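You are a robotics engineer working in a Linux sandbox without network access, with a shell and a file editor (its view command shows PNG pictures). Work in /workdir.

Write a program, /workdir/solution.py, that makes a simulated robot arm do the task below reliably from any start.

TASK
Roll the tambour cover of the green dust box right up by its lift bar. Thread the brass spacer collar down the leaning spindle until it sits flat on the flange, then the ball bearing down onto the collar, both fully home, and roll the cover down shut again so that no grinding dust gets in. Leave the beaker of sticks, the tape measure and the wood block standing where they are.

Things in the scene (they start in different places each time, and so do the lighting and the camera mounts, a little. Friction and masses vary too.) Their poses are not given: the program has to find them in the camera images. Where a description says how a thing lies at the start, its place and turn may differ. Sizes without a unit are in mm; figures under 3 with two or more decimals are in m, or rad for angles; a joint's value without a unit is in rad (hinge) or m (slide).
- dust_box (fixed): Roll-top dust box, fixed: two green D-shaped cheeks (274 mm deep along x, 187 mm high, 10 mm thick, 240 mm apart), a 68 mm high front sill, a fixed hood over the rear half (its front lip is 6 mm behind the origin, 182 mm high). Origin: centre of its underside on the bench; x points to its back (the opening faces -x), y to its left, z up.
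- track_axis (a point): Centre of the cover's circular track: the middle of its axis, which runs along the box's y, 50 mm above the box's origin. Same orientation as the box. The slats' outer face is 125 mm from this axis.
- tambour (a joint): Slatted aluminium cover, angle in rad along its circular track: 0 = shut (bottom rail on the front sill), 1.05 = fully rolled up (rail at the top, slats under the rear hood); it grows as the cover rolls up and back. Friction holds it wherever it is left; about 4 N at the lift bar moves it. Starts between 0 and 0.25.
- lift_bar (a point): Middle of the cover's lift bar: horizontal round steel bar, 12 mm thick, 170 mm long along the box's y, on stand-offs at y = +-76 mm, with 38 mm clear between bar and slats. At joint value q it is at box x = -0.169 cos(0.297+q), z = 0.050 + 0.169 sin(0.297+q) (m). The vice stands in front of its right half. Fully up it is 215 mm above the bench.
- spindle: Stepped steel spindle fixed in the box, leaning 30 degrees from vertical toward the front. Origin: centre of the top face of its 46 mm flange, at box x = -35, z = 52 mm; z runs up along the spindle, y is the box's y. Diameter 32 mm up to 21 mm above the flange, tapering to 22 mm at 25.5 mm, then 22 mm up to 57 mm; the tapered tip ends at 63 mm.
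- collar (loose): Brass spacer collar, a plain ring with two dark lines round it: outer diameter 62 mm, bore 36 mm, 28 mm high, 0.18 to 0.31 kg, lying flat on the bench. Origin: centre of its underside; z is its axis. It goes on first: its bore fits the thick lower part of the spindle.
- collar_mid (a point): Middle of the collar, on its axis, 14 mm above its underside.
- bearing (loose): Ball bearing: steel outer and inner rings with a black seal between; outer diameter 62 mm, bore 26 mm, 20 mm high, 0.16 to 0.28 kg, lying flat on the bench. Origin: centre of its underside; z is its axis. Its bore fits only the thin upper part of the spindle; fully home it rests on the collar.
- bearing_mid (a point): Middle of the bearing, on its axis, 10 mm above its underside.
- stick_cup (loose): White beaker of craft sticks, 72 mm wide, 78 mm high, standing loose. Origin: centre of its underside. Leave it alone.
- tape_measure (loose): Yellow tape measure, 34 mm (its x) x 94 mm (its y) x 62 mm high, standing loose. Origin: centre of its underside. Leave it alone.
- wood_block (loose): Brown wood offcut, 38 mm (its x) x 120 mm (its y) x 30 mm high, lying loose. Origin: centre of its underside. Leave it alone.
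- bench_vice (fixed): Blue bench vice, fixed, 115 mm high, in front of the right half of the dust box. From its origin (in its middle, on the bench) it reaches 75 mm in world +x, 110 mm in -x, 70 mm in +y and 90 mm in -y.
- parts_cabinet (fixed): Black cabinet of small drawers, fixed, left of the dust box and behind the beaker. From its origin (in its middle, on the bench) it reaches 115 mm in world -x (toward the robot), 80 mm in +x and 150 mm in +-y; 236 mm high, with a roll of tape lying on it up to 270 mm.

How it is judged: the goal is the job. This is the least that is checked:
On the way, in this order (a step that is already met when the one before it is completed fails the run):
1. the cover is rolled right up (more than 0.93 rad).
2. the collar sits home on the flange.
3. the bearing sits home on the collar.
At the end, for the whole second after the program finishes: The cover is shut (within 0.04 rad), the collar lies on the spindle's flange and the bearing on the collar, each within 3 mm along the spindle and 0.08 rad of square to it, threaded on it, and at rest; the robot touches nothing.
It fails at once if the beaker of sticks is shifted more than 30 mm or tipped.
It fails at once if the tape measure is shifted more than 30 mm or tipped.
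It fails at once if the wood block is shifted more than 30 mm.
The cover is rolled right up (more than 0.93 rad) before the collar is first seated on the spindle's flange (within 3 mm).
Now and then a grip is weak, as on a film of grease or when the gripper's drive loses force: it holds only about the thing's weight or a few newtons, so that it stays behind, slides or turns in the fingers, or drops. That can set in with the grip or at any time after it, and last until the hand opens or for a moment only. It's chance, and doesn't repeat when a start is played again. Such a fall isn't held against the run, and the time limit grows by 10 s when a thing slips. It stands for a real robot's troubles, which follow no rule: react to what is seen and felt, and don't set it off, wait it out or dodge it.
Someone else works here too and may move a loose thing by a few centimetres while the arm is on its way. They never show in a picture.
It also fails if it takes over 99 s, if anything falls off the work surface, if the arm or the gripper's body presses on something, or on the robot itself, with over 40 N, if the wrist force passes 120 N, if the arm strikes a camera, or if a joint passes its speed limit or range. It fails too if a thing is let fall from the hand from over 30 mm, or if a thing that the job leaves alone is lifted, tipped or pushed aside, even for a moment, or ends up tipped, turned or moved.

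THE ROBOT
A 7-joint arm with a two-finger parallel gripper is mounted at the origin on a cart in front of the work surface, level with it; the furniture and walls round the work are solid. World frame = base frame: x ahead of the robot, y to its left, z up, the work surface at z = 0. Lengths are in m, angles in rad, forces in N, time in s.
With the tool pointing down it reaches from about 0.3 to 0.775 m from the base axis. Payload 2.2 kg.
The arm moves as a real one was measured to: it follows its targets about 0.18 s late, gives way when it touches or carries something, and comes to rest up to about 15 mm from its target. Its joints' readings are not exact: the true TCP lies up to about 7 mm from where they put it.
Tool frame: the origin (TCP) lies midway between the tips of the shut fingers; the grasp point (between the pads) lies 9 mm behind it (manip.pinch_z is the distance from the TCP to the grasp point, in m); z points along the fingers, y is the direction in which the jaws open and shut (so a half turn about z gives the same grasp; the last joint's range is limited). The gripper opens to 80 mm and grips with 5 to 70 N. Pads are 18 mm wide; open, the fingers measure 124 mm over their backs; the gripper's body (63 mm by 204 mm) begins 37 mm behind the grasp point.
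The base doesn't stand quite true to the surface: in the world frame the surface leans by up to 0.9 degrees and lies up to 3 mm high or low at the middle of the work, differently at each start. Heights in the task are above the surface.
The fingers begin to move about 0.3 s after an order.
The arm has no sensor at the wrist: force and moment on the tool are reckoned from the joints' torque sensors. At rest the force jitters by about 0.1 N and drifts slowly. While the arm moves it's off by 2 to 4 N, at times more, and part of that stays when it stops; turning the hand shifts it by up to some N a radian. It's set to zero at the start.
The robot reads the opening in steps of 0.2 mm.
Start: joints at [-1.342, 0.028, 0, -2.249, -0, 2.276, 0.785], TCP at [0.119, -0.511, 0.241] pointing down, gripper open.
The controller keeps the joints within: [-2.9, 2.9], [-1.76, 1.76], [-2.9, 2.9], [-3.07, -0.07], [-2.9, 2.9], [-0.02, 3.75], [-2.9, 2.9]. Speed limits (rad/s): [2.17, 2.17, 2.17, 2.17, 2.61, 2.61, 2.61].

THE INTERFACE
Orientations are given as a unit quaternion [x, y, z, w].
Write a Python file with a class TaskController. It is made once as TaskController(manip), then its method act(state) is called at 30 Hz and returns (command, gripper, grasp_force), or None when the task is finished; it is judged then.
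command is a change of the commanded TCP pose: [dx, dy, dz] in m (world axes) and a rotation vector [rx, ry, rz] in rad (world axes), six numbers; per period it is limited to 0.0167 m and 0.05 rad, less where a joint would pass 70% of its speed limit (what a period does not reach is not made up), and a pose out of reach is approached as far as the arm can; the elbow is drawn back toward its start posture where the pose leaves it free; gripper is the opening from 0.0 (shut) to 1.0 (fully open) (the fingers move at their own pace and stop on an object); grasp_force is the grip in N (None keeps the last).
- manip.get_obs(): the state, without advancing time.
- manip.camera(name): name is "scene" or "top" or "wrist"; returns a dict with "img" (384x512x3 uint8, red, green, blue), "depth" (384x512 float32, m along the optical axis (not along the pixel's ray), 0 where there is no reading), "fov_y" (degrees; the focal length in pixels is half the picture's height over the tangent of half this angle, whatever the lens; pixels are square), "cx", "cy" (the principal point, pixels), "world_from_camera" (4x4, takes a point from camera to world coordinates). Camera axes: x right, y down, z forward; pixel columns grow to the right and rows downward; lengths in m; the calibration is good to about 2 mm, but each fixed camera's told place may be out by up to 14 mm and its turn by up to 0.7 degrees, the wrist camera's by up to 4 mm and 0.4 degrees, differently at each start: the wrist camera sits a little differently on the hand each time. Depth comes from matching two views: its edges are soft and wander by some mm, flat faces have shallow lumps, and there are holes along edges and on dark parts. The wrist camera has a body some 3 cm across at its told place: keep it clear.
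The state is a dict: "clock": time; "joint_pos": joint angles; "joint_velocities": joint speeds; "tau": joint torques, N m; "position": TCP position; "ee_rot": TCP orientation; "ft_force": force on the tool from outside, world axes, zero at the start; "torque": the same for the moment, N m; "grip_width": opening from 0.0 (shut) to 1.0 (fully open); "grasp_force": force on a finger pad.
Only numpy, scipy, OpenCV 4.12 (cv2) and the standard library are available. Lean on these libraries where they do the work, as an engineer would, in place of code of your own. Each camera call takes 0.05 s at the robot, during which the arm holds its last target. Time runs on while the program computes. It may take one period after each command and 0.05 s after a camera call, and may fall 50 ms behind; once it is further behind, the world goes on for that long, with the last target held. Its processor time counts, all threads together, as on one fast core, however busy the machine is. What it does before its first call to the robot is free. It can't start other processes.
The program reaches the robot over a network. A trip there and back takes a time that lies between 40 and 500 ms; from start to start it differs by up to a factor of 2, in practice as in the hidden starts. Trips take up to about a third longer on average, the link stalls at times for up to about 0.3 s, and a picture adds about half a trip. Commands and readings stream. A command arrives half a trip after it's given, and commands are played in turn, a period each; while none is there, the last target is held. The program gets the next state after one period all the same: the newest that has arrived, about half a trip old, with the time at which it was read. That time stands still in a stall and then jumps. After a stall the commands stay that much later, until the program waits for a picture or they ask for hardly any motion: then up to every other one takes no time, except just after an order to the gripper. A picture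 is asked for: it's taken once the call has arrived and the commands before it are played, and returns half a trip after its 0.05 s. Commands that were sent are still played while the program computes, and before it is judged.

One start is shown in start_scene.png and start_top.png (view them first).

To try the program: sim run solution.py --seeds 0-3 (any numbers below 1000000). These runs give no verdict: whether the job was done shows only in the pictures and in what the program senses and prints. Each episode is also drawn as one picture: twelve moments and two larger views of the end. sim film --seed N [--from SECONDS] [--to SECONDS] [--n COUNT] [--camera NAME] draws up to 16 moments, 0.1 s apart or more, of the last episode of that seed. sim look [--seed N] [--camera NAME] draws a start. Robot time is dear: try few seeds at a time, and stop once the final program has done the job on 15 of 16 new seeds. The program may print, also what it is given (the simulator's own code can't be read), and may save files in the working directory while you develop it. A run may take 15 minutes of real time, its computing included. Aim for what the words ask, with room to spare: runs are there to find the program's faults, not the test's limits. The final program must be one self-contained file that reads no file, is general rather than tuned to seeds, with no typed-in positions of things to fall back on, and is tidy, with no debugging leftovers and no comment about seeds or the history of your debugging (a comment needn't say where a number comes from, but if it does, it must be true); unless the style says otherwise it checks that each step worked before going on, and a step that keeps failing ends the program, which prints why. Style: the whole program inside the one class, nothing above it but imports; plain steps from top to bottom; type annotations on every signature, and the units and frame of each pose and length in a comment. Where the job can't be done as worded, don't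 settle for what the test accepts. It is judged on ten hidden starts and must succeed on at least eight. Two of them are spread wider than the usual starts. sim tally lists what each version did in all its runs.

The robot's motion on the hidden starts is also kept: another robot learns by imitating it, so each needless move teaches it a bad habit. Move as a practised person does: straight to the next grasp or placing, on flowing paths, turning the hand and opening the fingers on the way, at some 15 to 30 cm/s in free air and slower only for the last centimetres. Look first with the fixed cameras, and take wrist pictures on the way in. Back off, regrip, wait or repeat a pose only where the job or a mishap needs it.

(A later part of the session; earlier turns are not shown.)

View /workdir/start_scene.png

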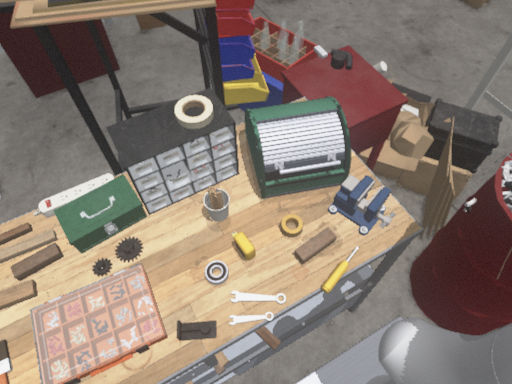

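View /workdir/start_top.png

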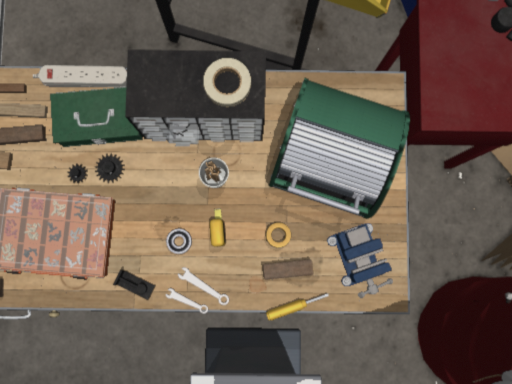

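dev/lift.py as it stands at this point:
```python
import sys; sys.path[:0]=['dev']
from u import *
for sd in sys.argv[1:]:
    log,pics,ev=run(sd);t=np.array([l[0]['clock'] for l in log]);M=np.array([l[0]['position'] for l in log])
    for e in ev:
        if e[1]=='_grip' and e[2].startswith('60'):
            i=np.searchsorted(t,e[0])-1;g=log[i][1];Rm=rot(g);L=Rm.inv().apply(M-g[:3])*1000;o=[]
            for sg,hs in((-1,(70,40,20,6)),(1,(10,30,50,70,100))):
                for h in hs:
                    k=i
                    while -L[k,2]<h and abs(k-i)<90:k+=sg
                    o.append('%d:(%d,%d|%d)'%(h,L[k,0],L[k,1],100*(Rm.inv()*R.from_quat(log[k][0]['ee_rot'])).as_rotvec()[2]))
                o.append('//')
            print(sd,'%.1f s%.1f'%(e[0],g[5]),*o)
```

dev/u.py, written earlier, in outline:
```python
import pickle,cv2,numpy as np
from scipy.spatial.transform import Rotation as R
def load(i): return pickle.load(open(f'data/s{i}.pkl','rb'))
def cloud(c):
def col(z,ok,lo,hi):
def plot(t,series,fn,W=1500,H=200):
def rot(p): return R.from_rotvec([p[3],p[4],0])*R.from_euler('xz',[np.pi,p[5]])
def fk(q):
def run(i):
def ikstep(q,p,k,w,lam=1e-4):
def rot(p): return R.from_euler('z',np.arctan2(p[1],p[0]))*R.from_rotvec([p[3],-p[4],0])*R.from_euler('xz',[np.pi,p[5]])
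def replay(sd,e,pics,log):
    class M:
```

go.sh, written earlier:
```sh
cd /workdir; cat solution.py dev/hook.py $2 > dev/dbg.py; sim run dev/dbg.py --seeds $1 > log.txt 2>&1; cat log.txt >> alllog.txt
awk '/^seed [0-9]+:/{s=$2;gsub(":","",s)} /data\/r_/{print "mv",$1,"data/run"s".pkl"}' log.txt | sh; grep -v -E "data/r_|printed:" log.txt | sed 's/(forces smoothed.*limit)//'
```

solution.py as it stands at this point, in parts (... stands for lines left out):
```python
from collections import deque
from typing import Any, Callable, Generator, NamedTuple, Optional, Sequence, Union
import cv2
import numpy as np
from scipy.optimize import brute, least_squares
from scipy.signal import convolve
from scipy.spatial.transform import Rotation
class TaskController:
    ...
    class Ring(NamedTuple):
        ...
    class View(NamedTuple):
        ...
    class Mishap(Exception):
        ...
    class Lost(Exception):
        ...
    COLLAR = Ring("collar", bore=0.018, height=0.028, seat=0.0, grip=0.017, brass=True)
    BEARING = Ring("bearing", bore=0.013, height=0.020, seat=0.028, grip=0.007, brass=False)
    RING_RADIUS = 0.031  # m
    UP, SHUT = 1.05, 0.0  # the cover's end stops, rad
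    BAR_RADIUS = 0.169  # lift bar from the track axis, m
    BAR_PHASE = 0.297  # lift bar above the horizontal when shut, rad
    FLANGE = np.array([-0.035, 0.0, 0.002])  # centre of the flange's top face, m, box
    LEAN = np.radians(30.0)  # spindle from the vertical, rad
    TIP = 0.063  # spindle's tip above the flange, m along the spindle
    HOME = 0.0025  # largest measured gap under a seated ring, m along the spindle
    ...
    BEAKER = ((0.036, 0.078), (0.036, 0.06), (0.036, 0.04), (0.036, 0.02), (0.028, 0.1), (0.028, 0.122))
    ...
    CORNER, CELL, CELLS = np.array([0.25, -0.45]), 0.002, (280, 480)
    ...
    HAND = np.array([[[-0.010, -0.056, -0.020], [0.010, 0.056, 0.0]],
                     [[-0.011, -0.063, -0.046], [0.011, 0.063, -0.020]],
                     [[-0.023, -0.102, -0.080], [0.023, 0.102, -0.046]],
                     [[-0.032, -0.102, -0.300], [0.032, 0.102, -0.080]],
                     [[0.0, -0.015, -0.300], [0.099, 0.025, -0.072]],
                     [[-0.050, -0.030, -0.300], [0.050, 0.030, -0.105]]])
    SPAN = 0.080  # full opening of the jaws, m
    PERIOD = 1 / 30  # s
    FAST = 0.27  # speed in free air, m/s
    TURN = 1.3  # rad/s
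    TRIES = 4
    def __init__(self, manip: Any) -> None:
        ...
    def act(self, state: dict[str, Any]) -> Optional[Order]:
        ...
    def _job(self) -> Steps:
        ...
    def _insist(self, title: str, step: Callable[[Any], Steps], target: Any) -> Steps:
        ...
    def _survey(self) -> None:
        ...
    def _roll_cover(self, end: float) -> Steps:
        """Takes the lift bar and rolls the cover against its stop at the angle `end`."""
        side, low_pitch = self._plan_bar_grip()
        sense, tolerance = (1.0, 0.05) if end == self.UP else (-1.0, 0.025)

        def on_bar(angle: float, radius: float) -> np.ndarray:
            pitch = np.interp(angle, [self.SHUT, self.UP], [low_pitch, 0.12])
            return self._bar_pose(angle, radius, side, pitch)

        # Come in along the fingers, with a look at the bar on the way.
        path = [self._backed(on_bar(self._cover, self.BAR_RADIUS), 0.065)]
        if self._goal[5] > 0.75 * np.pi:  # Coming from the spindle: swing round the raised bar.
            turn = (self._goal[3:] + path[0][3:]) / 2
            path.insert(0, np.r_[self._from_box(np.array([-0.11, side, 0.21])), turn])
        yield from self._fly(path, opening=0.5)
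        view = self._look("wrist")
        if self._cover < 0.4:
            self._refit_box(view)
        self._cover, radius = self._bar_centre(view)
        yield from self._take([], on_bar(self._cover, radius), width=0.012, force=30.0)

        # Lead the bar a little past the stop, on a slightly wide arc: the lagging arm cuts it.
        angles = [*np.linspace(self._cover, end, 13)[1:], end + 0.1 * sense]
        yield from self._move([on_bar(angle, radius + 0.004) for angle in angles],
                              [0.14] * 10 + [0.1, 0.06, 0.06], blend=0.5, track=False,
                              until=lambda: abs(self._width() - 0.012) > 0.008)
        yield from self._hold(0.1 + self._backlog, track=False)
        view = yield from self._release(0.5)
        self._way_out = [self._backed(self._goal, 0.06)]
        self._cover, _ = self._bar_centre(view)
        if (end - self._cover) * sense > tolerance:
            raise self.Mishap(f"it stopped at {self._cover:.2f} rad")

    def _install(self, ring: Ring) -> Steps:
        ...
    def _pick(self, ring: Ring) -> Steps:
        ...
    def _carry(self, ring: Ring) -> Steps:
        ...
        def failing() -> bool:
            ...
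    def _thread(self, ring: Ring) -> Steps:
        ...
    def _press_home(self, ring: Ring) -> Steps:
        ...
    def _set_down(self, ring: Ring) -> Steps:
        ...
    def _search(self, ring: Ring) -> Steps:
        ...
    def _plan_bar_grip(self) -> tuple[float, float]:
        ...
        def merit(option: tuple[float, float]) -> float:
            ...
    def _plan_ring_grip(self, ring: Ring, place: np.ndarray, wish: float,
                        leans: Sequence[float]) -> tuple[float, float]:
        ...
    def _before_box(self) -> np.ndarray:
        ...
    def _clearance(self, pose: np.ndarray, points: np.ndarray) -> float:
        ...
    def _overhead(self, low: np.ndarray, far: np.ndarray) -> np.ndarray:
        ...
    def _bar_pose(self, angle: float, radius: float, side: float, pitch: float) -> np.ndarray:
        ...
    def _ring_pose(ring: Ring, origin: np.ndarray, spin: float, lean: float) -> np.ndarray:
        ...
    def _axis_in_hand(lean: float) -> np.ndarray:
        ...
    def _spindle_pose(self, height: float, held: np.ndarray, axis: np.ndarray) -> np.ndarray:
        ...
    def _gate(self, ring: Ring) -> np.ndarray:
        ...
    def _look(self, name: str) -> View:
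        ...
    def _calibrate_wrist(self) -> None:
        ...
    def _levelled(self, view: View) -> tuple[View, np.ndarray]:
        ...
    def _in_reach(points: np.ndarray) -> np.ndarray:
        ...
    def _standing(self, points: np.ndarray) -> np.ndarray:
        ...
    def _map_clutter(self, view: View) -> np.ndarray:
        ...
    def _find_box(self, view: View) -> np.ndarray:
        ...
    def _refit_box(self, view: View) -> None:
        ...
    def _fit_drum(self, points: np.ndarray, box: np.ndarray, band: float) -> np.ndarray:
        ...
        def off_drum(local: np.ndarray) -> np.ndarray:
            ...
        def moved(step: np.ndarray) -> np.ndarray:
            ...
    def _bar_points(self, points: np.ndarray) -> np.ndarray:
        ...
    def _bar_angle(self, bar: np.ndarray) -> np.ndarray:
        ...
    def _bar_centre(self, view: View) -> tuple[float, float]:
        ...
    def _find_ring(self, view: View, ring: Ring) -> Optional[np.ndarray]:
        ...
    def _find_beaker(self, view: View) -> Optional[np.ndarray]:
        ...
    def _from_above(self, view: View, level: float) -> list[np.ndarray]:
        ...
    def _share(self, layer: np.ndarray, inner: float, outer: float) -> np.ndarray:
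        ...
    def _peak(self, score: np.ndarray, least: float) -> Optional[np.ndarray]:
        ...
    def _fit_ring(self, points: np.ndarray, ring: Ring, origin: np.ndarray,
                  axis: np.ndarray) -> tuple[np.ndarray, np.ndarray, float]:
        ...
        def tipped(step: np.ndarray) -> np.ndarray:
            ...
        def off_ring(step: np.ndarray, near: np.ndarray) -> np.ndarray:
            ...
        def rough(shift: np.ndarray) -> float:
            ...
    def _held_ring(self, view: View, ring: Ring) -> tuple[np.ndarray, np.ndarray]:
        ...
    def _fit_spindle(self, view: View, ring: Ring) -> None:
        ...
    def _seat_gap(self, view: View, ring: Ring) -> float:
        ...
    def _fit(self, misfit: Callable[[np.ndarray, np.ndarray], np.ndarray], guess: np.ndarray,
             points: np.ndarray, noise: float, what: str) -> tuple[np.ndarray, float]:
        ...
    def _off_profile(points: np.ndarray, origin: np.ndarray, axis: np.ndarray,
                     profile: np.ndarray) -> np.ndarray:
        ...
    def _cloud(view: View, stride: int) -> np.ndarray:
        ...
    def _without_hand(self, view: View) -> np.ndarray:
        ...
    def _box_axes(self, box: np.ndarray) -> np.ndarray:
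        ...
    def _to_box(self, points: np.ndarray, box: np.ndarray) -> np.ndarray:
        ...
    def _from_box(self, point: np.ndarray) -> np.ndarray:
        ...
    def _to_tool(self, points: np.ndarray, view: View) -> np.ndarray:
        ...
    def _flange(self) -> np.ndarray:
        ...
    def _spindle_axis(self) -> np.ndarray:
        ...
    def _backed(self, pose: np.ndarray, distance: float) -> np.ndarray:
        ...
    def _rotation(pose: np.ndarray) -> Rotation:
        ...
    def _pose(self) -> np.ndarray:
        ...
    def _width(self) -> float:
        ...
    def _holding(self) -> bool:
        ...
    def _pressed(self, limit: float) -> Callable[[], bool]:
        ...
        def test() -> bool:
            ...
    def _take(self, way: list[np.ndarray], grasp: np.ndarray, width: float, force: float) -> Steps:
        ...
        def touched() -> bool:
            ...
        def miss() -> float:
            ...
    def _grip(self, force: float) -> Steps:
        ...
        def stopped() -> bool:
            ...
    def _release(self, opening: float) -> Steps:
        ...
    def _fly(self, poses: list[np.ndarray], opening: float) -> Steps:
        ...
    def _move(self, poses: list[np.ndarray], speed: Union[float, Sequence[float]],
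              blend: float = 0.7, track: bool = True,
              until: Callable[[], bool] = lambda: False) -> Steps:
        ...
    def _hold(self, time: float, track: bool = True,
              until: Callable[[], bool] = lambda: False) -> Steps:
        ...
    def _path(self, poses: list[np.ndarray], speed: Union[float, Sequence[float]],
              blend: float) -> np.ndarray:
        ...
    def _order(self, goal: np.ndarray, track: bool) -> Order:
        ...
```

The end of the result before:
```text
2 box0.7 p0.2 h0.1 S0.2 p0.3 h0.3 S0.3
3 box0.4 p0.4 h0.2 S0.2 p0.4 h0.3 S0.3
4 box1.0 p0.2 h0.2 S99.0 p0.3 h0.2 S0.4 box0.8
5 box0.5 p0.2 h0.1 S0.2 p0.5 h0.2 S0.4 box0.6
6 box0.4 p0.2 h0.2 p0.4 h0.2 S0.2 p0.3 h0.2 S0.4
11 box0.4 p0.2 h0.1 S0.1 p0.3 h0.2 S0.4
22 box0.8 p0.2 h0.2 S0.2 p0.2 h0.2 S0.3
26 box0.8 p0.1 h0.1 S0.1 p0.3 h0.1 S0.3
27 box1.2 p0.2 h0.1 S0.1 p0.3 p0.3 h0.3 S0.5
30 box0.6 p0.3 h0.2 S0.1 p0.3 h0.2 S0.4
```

```bash
cd /workdir; bash dev/go.sh 100-107 dev/after.py | grep -v drawn; python3 dev/sum.py 100-107; python3 dev/lift.py 100 101 102 103 104 105 106 107
```

View /workdir/pics/b.png

```text
seed 100: ran (45.39 s, 0.06 s of it while the program computed)
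  peaks : {'wrist_N': 14.2, 'joint_speed': 0.54}
    Done: the collar and the bearing are home and the cover is shut.
seed 101: ran (44.73 s, 0.06 s of it while the program computed)
  peaks : {'wrist_N': 16.7, 'joint_speed': 0.62}
    Done: the collar and the bearing are home and the cover is shut.
seed 102: ran (44.96 s, 0.07 s of it while the program computed)
  peaks : {'wrist_N': 18.07, 'joint_speed': 0.64}; upsets: ['collar was moved 26 mm at 10.2 s']
    Done: the collar and the bearing are home and the cover is shut.
seed 103: ran (45.53 s, 0.05 s of it while the program computed)
  peaks : {'wrist_N': 16.57, 'joint_speed': 0.65}; upsets: ['collar was moved 18 mm at 3.4 s']
    Done: the collar and the bearing are home and the cover is shut.
seed 104: ran (43.77 s, 0.06 s of it while the program computed)
  peaks : {'wrist_N': 17.5, 'joint_speed': 0.62}
    Done: the collar and the bearing are home and the cover is shut.
seed 105: ran (43.95 s, 0.09 s of it while the program computed)
  peaks : {'wrist_N': 11.79, 'joint_speed': 0.65}; upsets: ['collar was moved 29 mm at 10.7 s']
    Done: the collar and the bearing are home and the cover is shut.
seed 106: ran (46.14 s, 0.12 s of it while the program computed)
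  peaks : {'wrist_N': 12.1, 'joint_speed': 0.65}
    Done: the collar and the bearing are home and the cover is shut.
seed 107: ran (42.59 s, 0.05 s of it while the program computed)
  peaks : {'wrist_N': 13.79, 'joint_speed': 0.64}
    Done: the collar and the bearing are home and the cover is shut.
8 run
== seed 100 T 43.7 box [ 0.7175 -0.1792  0.0547 -0.3076] skew -0.06 q5 0.16 q7 -2.54
  bar (0.2424, 0.1695) (1.0525, 0.1668) (1.0555, 0.1673) (-0.0002, 0.1710) gap 0.0007 0.0006 spin (3.3161, 0.1000) (0.9599, 0.0000)
  held ([ 0.0043 -0.0001  0.0183], [-0.0989  0.0013 -0.9951]) ([-0.0007  0.0002  0.009 ], [ 0.0038 -0.0174 -0.9998]) 
  sp [ 0.0035  0.0133 -0.0001] [ 0.0031  0.012  -0.0005] miss [-0.5  0.4] miss [0.1 0.1]
  clear 19.4s:12 31.8s:11
== seed 101 T 43.2 box [ 0.7173 -0.1709  0.0567 -0.1701] skew 0.06 q5 0.23 q7 -2.57
  bar (0.0730, 0.1692) (1.0530, 0.1668) (1.0549, 0.1672) (-0.0010, 0.1697) gap 0.0009 0.0001 spin (3.3161, 0.0000) (1.9199, 0.0000)
  held ([ 0.0024 -0.0005  0.0196], [ 0.0175  0.0253 -0.9995]) ([0.0025 0.0005 0.0091], [ 0.0244 -0.019  -0.9995]) 
  sp [ 0.0003 -0.007   0.0008] [-0.0004 -0.0067  0.0003] miss [-0.8 -0.5] miss [-0.7 -0.4]
  clear 12.9s:18 20.7s:11 25.9s:19 31.6s:12 33.3s:11
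== seed 102 T 43.4 box [ 0.7021 -0.1624  0.0534 -0.2403] skew -0.01 q5 0.35 q7 -2.49
  bar (0.1691, 0.1694) (1.0507, 0.1665) (1.0548, 0.1669) (-0.0037, 0.1708) gap 0.0003 -0.0005 spin (3.1416, 0.0000) (3.3161, 0.0000) (2.0071, 0.2000)
  held ([-0.0006  0.0005  0.0195], [ 0.0159 -0.0107 -0.9998]) ([0.0035 0.0005 0.0089], [-0.2014 -0.02   -0.9793]) 
  sp [-0.0016 -0.0064 -0.0002] [-0.0025 -0.0027 -0.0006] miss [-0.5 -0.3] miss [0. 0.]
  clear 19.4s:9 21.2s:9 26.3s:19 33.3s:12
== seed 103 T 43.8 box [ 0.7048 -0.1784  0.0544 -0.109 ] skew 0.14 q5 0.27 q7 -2.71
  bar (0.2149, 0.1691) (1.0518, 0.1670) (1.0543, 0.1676) (-0.0010, 0.1699) gap 0.0001 -0.0003 spin (2.7053, 0.0000) (2.6180, 0.0000) (1.2217, 0.0000)
  held ([0.0038 0.0003 0.0178], [ 0.0185 -0.0127 -0.9997]) ([0.0029 0.0004 0.01  ], [-0.0006 -0.0293 -0.9996]) 
  sp [-0.0004 -0.0092  0.0009] [-0.0013 -0.009  -0.    ] miss [-1.  -0.3] miss [-0.4 -1. ]
  clear 19.8s:8 33.1s:8
== seed 104 T 42.1 box [ 0.7213 -0.1615  0.0541 -0.2827] skew -0.06 q5 0.19 q7 -2.23
  bar (0.0913, 0.1695) (1.0541, 0.1660) (1.0567, 0.1665) (-0.0056, 0.1704) gap 0.0006 -0.0000 spin (1.4835, 0.0000) (1.4835, 0.0000)
  held ([0.0024 0.0005 0.0194], [-0.0112 -0.0127 -0.9999]) ([0.0008 0.0002 0.0097], [-0.0037 -0.0176 -0.9998]) 
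  sp [-0.     -0.0008 -0.0009] [-0.0006 -0.0007 -0.0011] miss [-0.4 -0.2] miss [0.  0.1]
  clear 18.3s:11 25.7s:8 30.7s:11
== seed 105 T 42.4 box [ 0.7151 -0.1374  0.0573 -0.1876] skew 0.00 q5 0.19 q7 -2.45
  bar (0.1036, 0.1687) (1.0600, 0.1673) (1.0627, 0.1677) (0.0025, 0.1691) gap 0.0002 -0.0006 spin (1.5708, 0.0000) (1.5708, 0.0000) (2.4435, 0.0000)
  held ([0.0008 0.0001 0.0171], [ 0.0056 -0.0067 -1.    ]) ([ 0.0031 -0.0003  0.0098], [ 0.0041  0.0029 -1.    ]) 
  sp [-0.0003 -0.0108  0.0012] [-0.001  -0.0104  0.0008] miss [-0.5 -0. ] miss [0.1 0.1]
  clear 19.7s:11 21.7s:11 30.9s:12 32.2s:12
== seed 106 T 44.5 box [ 0.7226 -0.2     0.0543 -0.2092] skew 0.06 q5 0.21 q7 -2.55
  bar (0.2408, 0.1694) (1.0504, 0.1679) (1.0507, 0.1687) (0.0007, 0.1703) gap 0.0001 0.0004 spin (2.9671, 0.0000) (1.3090, 0.0000)
  held ([ 0.0023 -0.0001  0.0186], [ 0.0174 -0.0044 -0.9998]) ([0.0021 0.0001 0.0083], [-0.0103 -0.0204 -0.9997]) 
  sp [0.0012 0.0018 0.0011] [0.0007 0.0024 0.0006] miss [-0.8 -0.8] miss [-0.2 -0.8]
  clear 18.9s:11 26.4s:16 31.9s:12 33.8s:11
== seed 107 T 41.1 box [ 0.7128 -0.1789  0.0548 -0.1315] skew 0.11 q5 0.26 q7 -2.65
  bar (0.1233, 0.1692) (1.0536, 0.1678) (1.0531, 0.1685) (0.0019, 0.1692) gap 0.0001 -0.0002 spin (2.4435, 0.0000) (2.9671, 0.1000)
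  held ([0.0035 0.     0.0193], [-0.0021  0.0008 -1.    ]) ([ 0.0033 -0.0002  0.0095], [-0.0996  0.0038 -0.995 ]) 
  sp [0.0016 0.0043 0.0011] [0.0012 0.0056 0.0008] miss [-0.4 -0.2] miss [ 0.1 -0.9]
  clear 19.7s:11 30.3s:10
100 13.6 s3.3 70:(9,-2|0) 40:(4,-1|-1) 20:(3,-1|0) 6:(0,0|0) // 10:(-2,-1|0) 30:(-2,-1|0) 50:(-3,0|1) 70:(-3,0|2) 100:(-4,0|3) //
100 25.8 s1.0 70:(-3,-3|0) 40:(-2,-4|0) 20:(-2,-2|0) 6:(0,0|0) // 10:(3,3|0) 30:(4,3|0) 50:(5,3|0) 70:(5,3|0) 100:(4,1|0) //
101 14.0 s3.3 70:(5,3|0) 40:(4,0|0) 20:(3,0|0) 6:(0,0|0) // 10:(-4,0|0) 30:(-4,-1|0) 50:(-4,-2|0) 70:(-3,-2|0) 100:(-1,-3|0) //
101 26.0 s1.9 70:(-2,3|0) 40:(-1,0|0) 20:(0,-2|0) 6:(1,-3|0) // 10:(-1,3|0) 30:(-2,5|1) 50:(-2,5|1) 70:(-2,5|1) 100:(-2,2|1) //
102 14.0 s3.3 70:(-9,-3|4) 40:(-3,-1|1) 20:(0,0|0) 6:(1,0|0) // 10:(-1,0|0) 30:(-3,-1|0) 50:(-3,-2|0) 70:(-3,-3|0) 100:(-3,-3|0) //
102 26.1 s2.0 70:(-3,3|-2) 40:(0,-2|-1) 20:(2,-5|-1) 6:(0,-1|0) // 10:(1,5|0) 30:(1,6|0) 50:(-2,4|-1) 70:(-2,4|-1) 100:(-2,2|-2) //
103 13.6 s2.6 70:(3,0|-4) 40:(0,-3|-2) 20:(1,0|-1) 6:(0,1|0) // 10:(-3,1|0) 30:(-4,0|0) 50:(-4,0|0) 70:(-4,-1|0) 100:(-3,-2|0) //
103 26.1 s1.2 70:(1,5|0) 40:(-1,3|0) 20:(0,0|0) 6:(0,-2|0) // 10:(0,2|1) 30:(1,4|1) 50:(1,6|1) 70:(1,7|1) 100:(0,6|1) //
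104 13.1 s1.5 70:(1,-6|0) 40:(0,-4|0) 20:(0,-2|0) 6:(0,0|0) // 10:(0,4|0) 30:(-1,5|1) 50:(-1,5|1) 70:(-1,4|2) 100:(-2,2|2) //
104 25.1 s1.5 70:(0,-6|0) 40:(0,-4|0) 20:(0,-1|0) 6:(0,0|0) // 10:(1,3|0) 30:(1,5|0) 50:(2,6|0) 70:(3,5|0) 100:(4,4|0) //
105 14.0 s1.6 70:(0,-8|0) 40:(0,-5|0) 20:(0,-3|0) 6:(0,0|0) // 10:(0,4|1) 30:(0,5|1) 50:(-1,4|1) 70:(-1,4|0) 100:(-2,1|0) //
105 25.9 s2.4 70:(6,0|0) 40:(3,-1|0) 20:(2,0|0) 6:(0,0|0) // 10:(-3,2|0) 30:(-3,2|0) 50:(-4,2|0) 70:(-4,1|0) 100:(-3,0|0) //
106 13.5 s3.0 70:(5,-4|0) 40:(4,-1|0) 20:(2,-1|0) 6:(0,0|0) // 10:(-3,0|0) 30:(-5,0|0) 50:(-6,-1|0) 70:(-6,-1|0) 100:(-5,-2|0) //
106 26.1 s1.3 70:(-1,3|0) 40:(0,0|0) 20:(-1,-3|0) 6:(-1,-3|0) // 10:(0,3|0) 30:(0,6|0) 50:(0,6|1) 70:(0,6|1) 100:(0,5|1) //
107 13.2 s2.4 70:(4,-8|0) 40:(3,-4|-1) 20:(0,-3|0) 6:(-1,0|-1) // 10:(-3,1|1) 30:(-4,1|1) 50:(-4,1|2) 70:(-4,0|2) 100:(-3,0|2) //
107 24.5 s3.0 70:(4,-3|0) 40:(4,-1|0) 20:(1,-1|0) 6:(0,0|0) // 10:(-3,0|0) 30:(-4,-1|0) 50:(-5,-1|1) 70:(-4,0|1) 100:(-3,0|2) //
```

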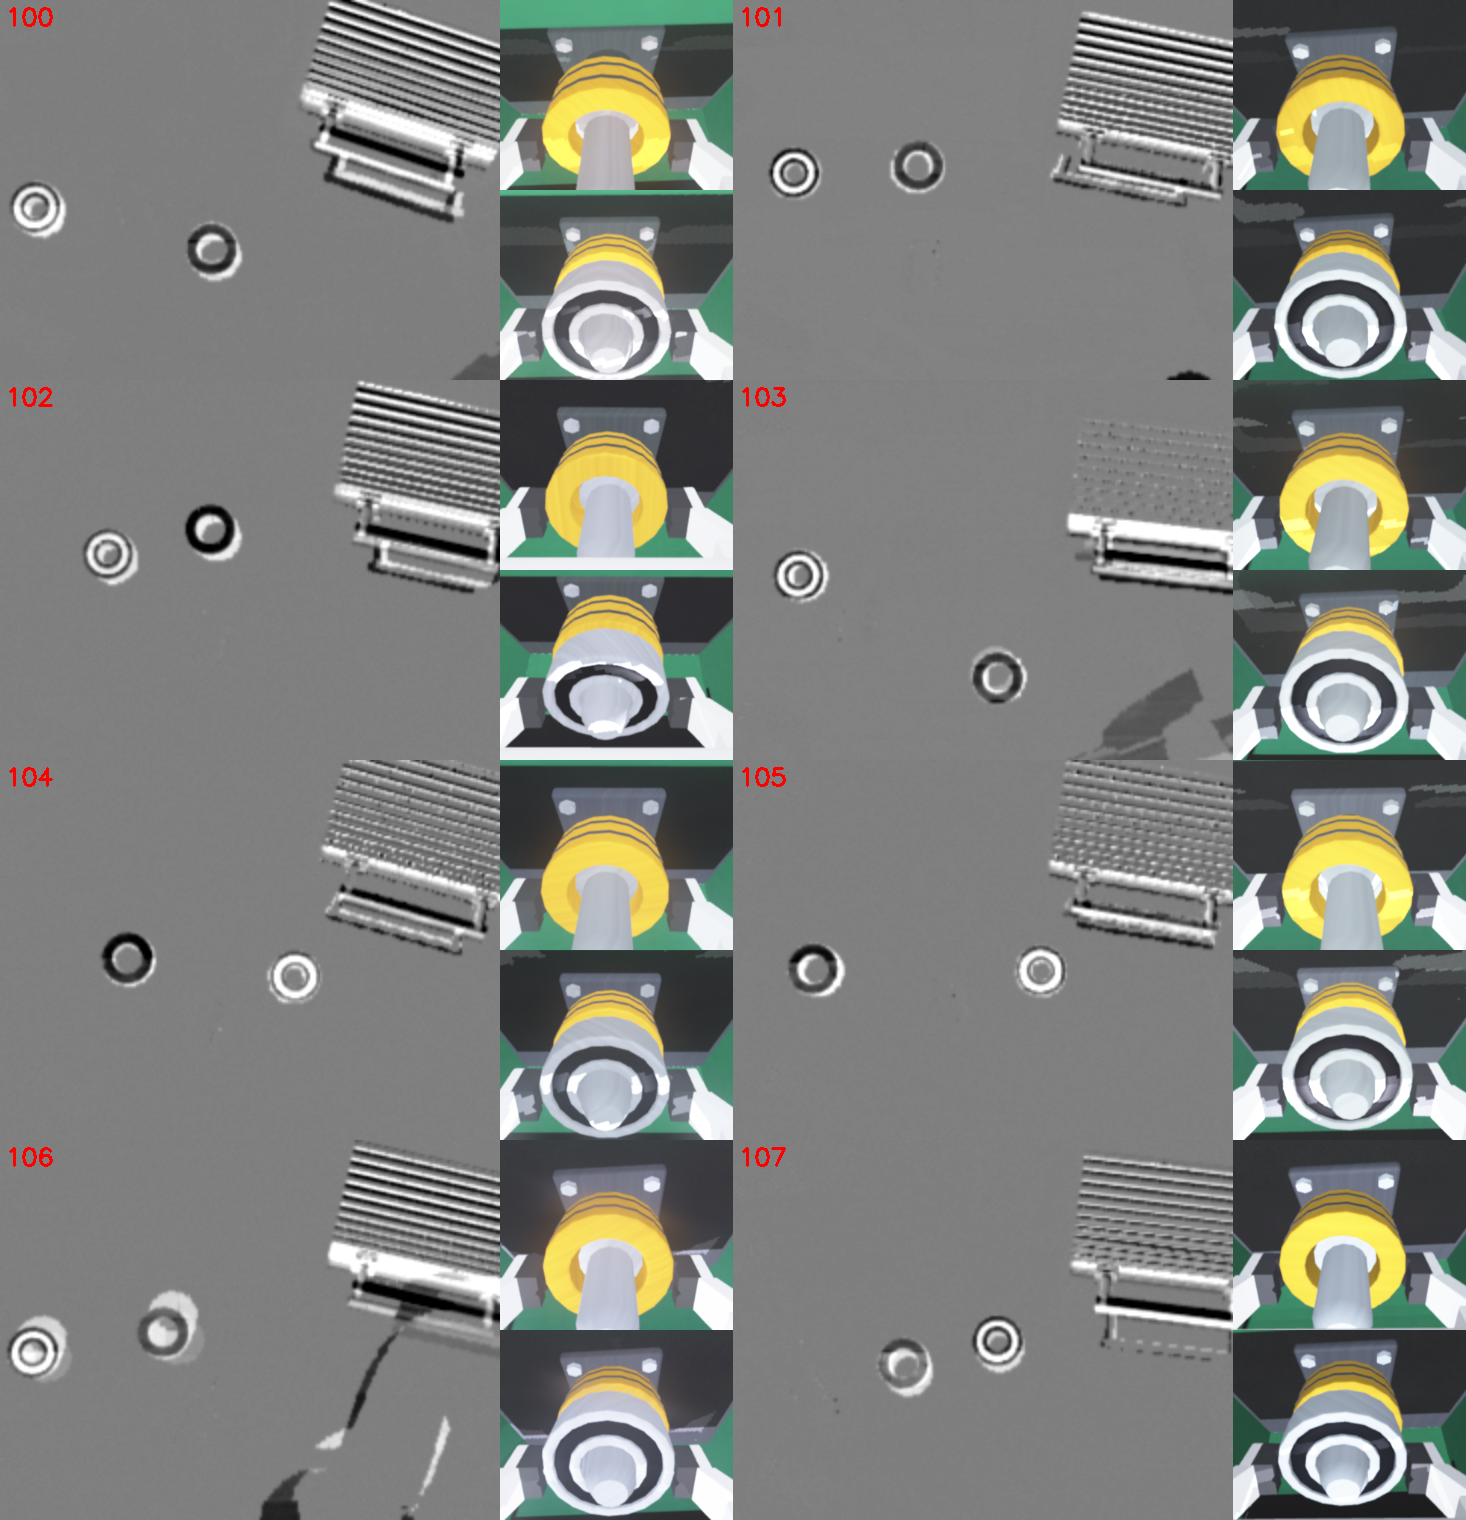

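```bash
cd /workdir; cat > dev/barclear.py <<'E'
import sys; sys.path[:0]=['dev','.']
from u import *
for sd in sys.argv[1:]:
    log,pics,ev=run(sd);B=[e for e in ev if e[1]=='_bar_centre'];c,v,_=replay(sd,B[2],pics,log);gap=c._seat_gap(v,c.BEARING)
    ys=np.linspace(-.085,.085,35);bar=np.array([c._from_box(np.array([-.0375,y,.165])) for y in ys])+c._spindle_shift;rail=np.array([c._from_box(np.array([-.047,y*1.4,.117])) for y in ys])+c._spindle_shift
    D=[];T=[]
    for l in log:
        if not B[1][0]+.2<l[0]['clock']<B[2][0]: continue
        c._state=l[0];c._goal=l[1];p=c._pose();w=c._width()/2;H=list(type(c).HAND[2:])+[[[-.01,w,-.046],[.01,w+.016,0]],[[-.01,-w-.016,-.046],[.01,-w,0]]]
        if l[3]==0: H.append([[-.029,-.02,-.012],[.034,.02,.018]])
        c.HAND=np.array(H);D.append([c._clearance(p,bar)-.006,c._clearance(p,rail)]);T.append(l[0]['clock'])
    D=np.array(D);print(sd,'gap %.1f'%(gap*1000),*['%s %.1fs:%d'%('br'[k],T[i],D[i,k]*1000) for k in(0,1) for i in range(len(D)) if D[i,k]<.025 and i==max(0,i-25)+D[max(0,i-25):i+25,k].argmin()])
E
python3 dev/barclear.py 11 22 27 100 101 102 103 104 105 106 107; sed -n 60,330p solution.py
```

```text
11 gap -3.8 b 8.9s:8 b 30.6s:12 r 17.6s:13 r 20.7s:17 r 28.0s:15 r 30.8s:9
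22 gap -3.0 b 9.5s:9 b 20.6s:10 r 17.6s:12 r 20.5s:0 r 29.8s:14 r 33.0s:15
27 gap -3.0 b 9.4s:7 b 22.0s:12 b 38.5s:12 r 18.9s:15 r 21.9s:6 r 36.0s:12 r 38.7s:9
100 gap -3.3 b 9.0s:8 b 20.9s:24 b 33.1s:19 r 17.9s:14 r 20.9s:12 r 30.6s:18 r 33.2s:15
101 gap -2.4 b 9.4s:10 b 21.1s:7 b 33.2s:10 r 18.1s:11 r 20.9s:-1 r 33.3s:5
102 gap -3.7 b 9.1s:8 b 21.2s:12 r 18.2s:14 r 21.1s:6 r 30.3s:16 r 33.5s:19
103 gap -2.3 b 9.1s:8 b 21.0s:5 b 33.4s:12 r 17.7s:9 r 20.9s:-3 r 30.8s:13 r 32.7s:8 r 33.5s:6
104 gap -3.4 b 8.8s:9 b 18.7s:20 b 20.4s:15 b 31.9s:19 r 17.4s:13 r 20.3s:8 r 29.4s:17 r 32.1s:14
105 gap -2.7 b 9.1s:9 b 19.9s:19 b 21.8s:14 b 32.1s:15 r 18.7s:14 r 21.6s:7 r 29.6s:14 r 31.0s:14 r 32.3s:10
106 gap -2.1 b 9.1s:9 b 21.1s:8 b 33.7s:16 r 17.9s:11 r 21.0s:0 r 31.0s:15 r 33.9s:8
107 gap -2.3 b 9.0s:10 b 20.5s:11 r 17.5s:11 r 20.4s:0 r 28.3s:15 r 31.1s:12
    TIP = 0.063  # spindle's tip above the flange, m along the spindle
    HOME = 0.0025  # largest measured gap under a seated ring, m along the spindle
    # Circles round the beaker's rim, its wall and its sticks: (radius, height), m, bench.
    BEAKER = ((0.036, 0.078), (0.036, 0.06), (0.036, 0.04), (0.036, 0.02), (0.028, 0.1), (0.028, 0.122))
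    # Grid of the maps in which things are sought: corner (m, world), cell (m), cells in x and y.
    CORNER, CELL, CELLS = np.array([0.25, -0.45]), 0.002, (280, 480)
    # Corners of boxes round the fingertips, fingers, palm, body, camera and wrist, m, tool.
    HAND = np.array([[[-0.010, -0.056, -0.020], [0.010, 0.056, 0.0]],
                     [[-0.011, -0.063, -0.046], [0.011, 0.063, -0.020]],
                     [[-0.023, -0.102, -0.080], [0.023, 0.102, -0.046]],
                     [[-0.032, -0.102, -0.300], [0.032, 0.102, -0.080]],
                     [[0.0, -0.015, -0.300], [0.099, 0.025, -0.072]],
                     [[-0.050, -0.030, -0.300], [0.050, 0.030, -0.105]]])
    SPAN = 0.080  # full opening of the jaws, m
    PERIOD = 1 / 30  # s
    FAST = 0.27  # speed in free air, m/s
    TURN = 1.3  # rad/s
    TRIES = 4

    def __init__(self, manip: Any) -> None:
        cv2.setNumThreads(1)
        self._manip = manip
        self._state: dict[str, Any] = {}
        self._goal = np.zeros(6)  # pose the hand should have
        self._sent = np.zeros(6)  # pose that the commands sent so far add up to
        self._error = np.zeros(6)  # smoothed miss of the goal, as a pose difference
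        self._trim = np.zeros(6)  # its integral, as a pose difference
        self._trail: deque = deque(maxlen=30)  # recent (time, goal) rows
        self._last_clock = -1.0  # s
        self._stall = 0.0  # how long the readings have stood still, s
        self._backlog = 0.0  # how much later than usual commands may be played, s
        self._opening = 1.0  # share of the span
        self._force = 30.0  # N
        self._way_out: list[np.ndarray] = []  # poses that clear what was last let go
        self._mount = np.eye(4)  # tool from wrist camera as told, m
        self._mount_error = np.zeros(3)  # told less true place of that camera, m, tool
        self._bench = Rotation.identity()  # the bench top's lean in the world
        self._box = np.zeros(4)  # origin of the box frame (m, world) and its yaw (rad)
        self._cover = 0.0  # the cover's angle, rad
        self._spindle_shift = np.zeros(3)  # spindle as seen less as the box frame has it, m, world
        self._clutter = np.zeros((0, 3))  # points on all that stands on the bench, m, bench
        self._places: dict[str, np.ndarray] = {}  # where each ring lies, (x, y) in m, world
        self._shifts: dict[str, np.ndarray] = {}  # makes each fixed camera agree, m, world
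        self._source = np.zeros(6)  # pose at which the held ring was picked up
        self._held_axis = np.zeros(3)  # that ring's axis as it was gripped, tool
        self._gap = 0.0  # from the ring last threaded down to its seat, m along the spindle
        self._steps = self._job()

    def act(self, state: dict[str, Any]) -> Optional[Order]:
        self._state = state
        try:
            return next(self._steps, None)
        except (self.Mishap, self.Lost) as reason:
            print(f"Stopped: {reason}")
            return None

    # ---------------------------------------------------------------- the job

    def _job(self) -> Steps:
        self._goal = self._sent = self._pose()
        self._calibrate_wrist()
        self._survey()
        yield from self._insist("opening the cover", self._roll_cover, self.UP)
        for ring in (self.COLLAR, self.BEARING):
            yield from self._insist(f"threading the {ring.name}", self._install, ring)
            yield from self._insist(f"seating the {ring.name}", self._press_home, ring)
        yield from self._insist("shutting the cover", self._roll_cover, self.SHUT)
        yield from self._move(self._way_out, 0.15)
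        print("Done: the collar and the bearing are home and the cover is shut.")

    def _insist(self, title: str, step: Callable[[Any], Steps], target: Any) -> Steps:
        """Runs a step until it works; ends the program if it keeps failing."""
        for _ in range(self.TRIES):
            try:
                return (yield from step(target))
            except self.Mishap as reason:
                print(f"At {self._state['clock']:.1f} s, {title}: {reason}")
                yield from self._hold(0.2)
        raise self.Mishap(f"{title} failed {self.TRIES} times")

    def _survey(self) -> None:
        """Finds the box, the cover's angle, the rings and the clutter with the fixed cameras."""
        views = {name: self._levelled(self._look(name))[0] for name in ("top", "scene")}
        boxes = {name: self._find_box(view) for name, view in views.items()}
        self._box = np.mean(list(boxes.values()), axis=0)
        for name, view in views.items():
            self._shifts[name] = np.append(self._box[:2] - boxes[name][:2], 0.0)
            for ring in (self.COLLAR, self.BEARING):
                place = None if ring.name in self._places else self._find_ring(view, ring)
                if place is not None:
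                    self._places[ring.name] = place + self._shifts[name][:2]
        self._clutter = self._map_clutter(views["top"]) + self._shifts["top"]
        bar = self._bar_points(self._cloud(views["scene"], 1) + self._shifts["scene"])
        if len(bar):
            self._cover = float(np.clip(self._bar_angle(np.median(bar, axis=0)), 0.0, 0.3))

    def _roll_cover(self, end: float) -> Steps:
        """Takes the lift bar and rolls the cover against its stop at the angle `end`."""
        side, low_pitch = self._plan_bar_grip()
        sense, tolerance = (1.0, 0.05) if end == self.UP else (-1.0, 0.025)

        def on_bar(angle: float, radius: float) -> np.ndarray:
            pitch = np.interp(angle, [self.SHUT, self.UP], [low_pitch, 0.12])
            return self._bar_pose(angle, radius, side, pitch)

        # Come in along the fingers, with a look at the bar on the way.
        path = [self._backed(on_bar(self._cover, self.BAR_RADIUS), 0.065)]
        if self._goal[5] > 0.75 * np.pi:  # Coming from the spindle: swing round the raised bar.
            turn = (self._goal[3:] + path[0][3:]) / 2
            path.insert(0, np.r_[self._from_box(np.array([-0.11, side, 0.21])), turn])
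        yield from self._fly(path, opening=0.5)
        view = self._look("wrist")
        if self._cover < 0.4:
            self._refit_box(view)
        self._cover, radius = self._bar_centre(view)
        yield from self._take([], on_bar(self._cover, radius), width=0.012, force=30.0)

        # Lead the bar a little past the stop, on a slightly wide arc: the lagging arm cuts it.
        angles = [*np.linspace(self._cover, end, 13)[1:], end + 0.1 * sense]
        yield from self._move([on_bar(angle, radius + 0.004) for angle in angles],
                              [0.14] * 10 + [0.1, 0.06, 0.06], blend=0.5, track=False,
                              until=lambda: abs(self._width() - 0.012) > 0.008)
        yield from self._hold(0.1 + self._backlog, track=False)
        view = yield from self._release(0.5)
        self._way_out = [self._backed(self._goal, 0.06)]
        self._cover, _ = self._bar_centre(view)
        if (end - self._cover) * sense > tolerance:
            raise self.Mishap(f"it stopped at {self._cover:.2f} rad")

    def _install(self, ring: Ring) -> Steps:
        """Brings a ring from the bench onto the spindle, first undoing a try that failed."""
        if self._holding():
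            yield from self._set_down(ring)
        if ring.name not in self._places:
            yield from self._search(ring)
        yield from self._pick(ring)
        yield from self._carry(ring)
        yield from self._thread(ring)

    def _pick(self, ring: Ring) -> Steps:
        """Grips a ring on the bench from above, with a look at it on the way down."""
        place = self._places.pop(ring.name)
        self._clutter = self._clutter[np.linalg.norm(self._clutter[:, :2] - place, axis=1) > 0.043]
        leans = (0.0, 0.1, 0.2, -0.08)  # Further back, the hand would meet the raised cover.
        spin, lean = self._plan_ring_grip(ring, place, np.pi, leans)
        drop = 0.1 - ring.grip  # from where the picture is taken to the grasp, m
        hover = self._backed(self._ring_pose(ring, np.append(place, 0.0), spin, lean), drop)
        start = (self._way_out or [self._goal])[-1]
        yield from self._fly([self._overhead(hover, start), hover], opening=1.0)

        view, plane = self._levelled(self._look("wrist"))
        seen = self._find_ring(view, ring)
        if seen is None:
            raise self.Mishap("it is no longer where it was seen")
        points = self._without_hand(view)
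        origin, _, _ = self._fit_ring(points, ring, np.append(seen, 0.0), np.array([0.0, 0.0, 1.0]))
        origin[2] = plane @ [*origin[:2], 1.0] + max(origin[2], 0.0)  # from bench to world
        grasp = self._ring_pose(ring, origin, spin, lean)

        # If it or a neighbour has been moved, plan afresh and line up before going down.
        reach = np.linalg.norm(points[:, :2] - origin[:2], axis=1)
        neighbours = self._standing(points[(reach > 0.043) & (reach < 0.14)])
        moved = np.linalg.norm(origin[:2] - place) > 0.018
        if not moved:  # A small difference is the fixed camera's error, shared by the clutter.
            self._clutter[:, :2] += origin[:2] - place
        self._clutter = np.vstack([self._clutter, neighbours])
        above = self._backed(grasp, drop - 0.025)
        if moved or self._clearance(grasp, neighbours) < 0.012:
            spin, lean = self._plan_ring_grip(ring, origin[:2], spin, (lean, *leans))
            grasp = self._ring_pose(ring, origin, spin, lean)
            above = self._backed(grasp, drop - 0.005)
        self._places[ring.name] = origin[:2]
        yield from self._take([above], grasp, width=0.061, force=60.0)
        del self._places[ring.name]
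        self._source, self._held_axis = grasp, self._axis_in_hand(lean)

    def _carry(self, ring: Ring) -> Steps:
        """Lifts the gripped ring and takes it to the gate, stopping if the grip fails."""

        def failing() -> bool:
            return not self._holding() or self._state["grasp_force"] < self._force / 3

        gate = self._gate(ring)
        lift = np.array([self._backed(self._source, 0.04), self._overhead(self._source, gate)])
        # The joints' friction makes the arm rise outward, so it is led inward by as much.
        lift[:, :2] -= 0.014 * self._source[:2] / np.linalg.norm(self._source[:2])
        yield from self._move([*lift, gate], self.FAST, until=failing)
        if failing():
            raise self.Mishap("the grip went weak" if self._holding() else "it slipped out")

    def _thread(self, ring: Ring) -> Steps:
        """From the gate, slides the held ring down the spindle and lets go of it."""
        for _ in range(self.TRIES):
            # One picture shows both ring and spindle, so the camera's own error cancels.
            view = self._look("wrist")
            held, axis = self._held_ring(view, ring)
            self._fit_spindle(view, ring)
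            heights = (0.12, self.TIP + 0.022, self.TIP - 0.006, ring.seat + 0.006, ring.seat - 0.004)
            pressed = self._pressed(14.0)
            yield from self._move([self._spindle_pose(height, held, axis) for height in heights],
                                  [0.16, 0.09, 0.035, 0.055, 0.025], blend=0.5,
                                  until=lambda: pressed() or not self._holding())
            pose = self._pose()
            underside = pose[:3] + self._rotation(pose).apply(held)
            height = (underside - self._flange()) @ self._spindle_axis()
            if height < ring.seat + 0.015 or not self._holding():
                break
            print(f"The {ring.name} caught {height * 1000:.0f} mm above the flange; lining up again")
            yield from self._move([self._spindle_pose(0.12, held, axis), self._gate(ring)], 0.15)
        else:
            raise self.Mishap("it keeps catching on the spindle")
        view = yield from self._release(1.0)
        self._way_out = [self._spindle_pose(0.16, held, axis)]
        self._gap = self._seat_gap(view, ring)

    def _press_home(self, ring: Ring) -> Steps:
        """If the threaded ring stays short of its seat, takes it again and pushes it down."""
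        if self._gap > self.HOME:
            yield from self._hold(0.3, track=False)
            self._gap = self._seat_gap(self._look("wrist"), ring)
        if self._gap > self.HOME:
            held = -(ring.grip + 0.002) * self._held_axis  # ring's underside, m, tool
            grasp = self._spindle_pose(ring.seat + self._gap, held, self._held_axis)
            yield from self._move([grasp], 0.05)
            yield from self._grip(40.0)
            yield from self._move([self._spindle_pose(ring.seat - 0.015, held, self._held_axis)],
                                  0.025, blend=0.4, until=self._pressed(18.0))
            yield from self._hold(0.2)
            self._gap = self._seat_gap((yield from self._release(1.0)), ring)
        if self._gap > self.HOME:
            raise self.Mishap(f"it stands {self._gap * 1000:.0f} mm off its seat")

    def _set_down(self, ring: Ring) -> Steps:
        """Puts a badly held ring back where it came from, so that it can be taken afresh."""
        above = self._backed(self._source, 0.035)
        if self._goal[2] > above[2]:
            yield from self._move([self._overhead(above, self._goal), above], 0.2,
                                  until=lambda: not self._holding())
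        if self._holding():
            yield from self._move([self._source], 0.05, blend=0.4, until=self._pressed(9.0))
            yield from self._hold(0.2)
            yield from self._release(1.0)
            self._places[ring.name] = self._source[:2].copy()

    def _search(self, ring: Ring) -> Steps:
        """Finds a lost ring on the bench, moving the arm out of the way only if it has to."""
        self._opening = 1.0
        yield from self._hold(0.4)
        azimuth = np.arctan2(self._goal[1], self._goal[0])
        for lookout in (None, azimuth, azimuth - np.copysign(0.5, azimuth)):
            if lookout is not None:
                rise = np.r_[self._goal[:2], max(self._goal[2], 0.18), self._goal[3:]]
                self._way_out = self._way_out or [rise]
                high = [0.48 * np.cos(lookout), 0.48 * np.sin(lookout), 0.27]  # m, world
                yield from self._fly([np.array([*high, 0.0, 0.0, self._goal[5]])], opening=1.0)
            for name in ("wrist", "scene", "top"):
                place = self._find_ring(self._levelled(self._look(name))[0], ring)
                if place is not None:
                    self._places[ring.name] = place + self._shifts.get(name, np.zeros(3))[:2]
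                    return
        raise self.Lost(f"the {ring.name} is not to be seen lying flat on the bench")

    # ---------------------------------------------------------------- planning

    def _plan_bar_grip(self) -> tuple[float, float]:
        """Where to take the bar (y in m, box) and the hand's pitch when it is down (rad)."""
        near = self._before_box()

        def merit(option: tuple[float, float]) -> float:
            room = self._clearance(self._bar_pose(self.SHUT, self.BAR_RADIUS, *option), near)
            return min(room, 0.035) - 0.05 * abs(option[0]) + 0.02 * option[1]
```

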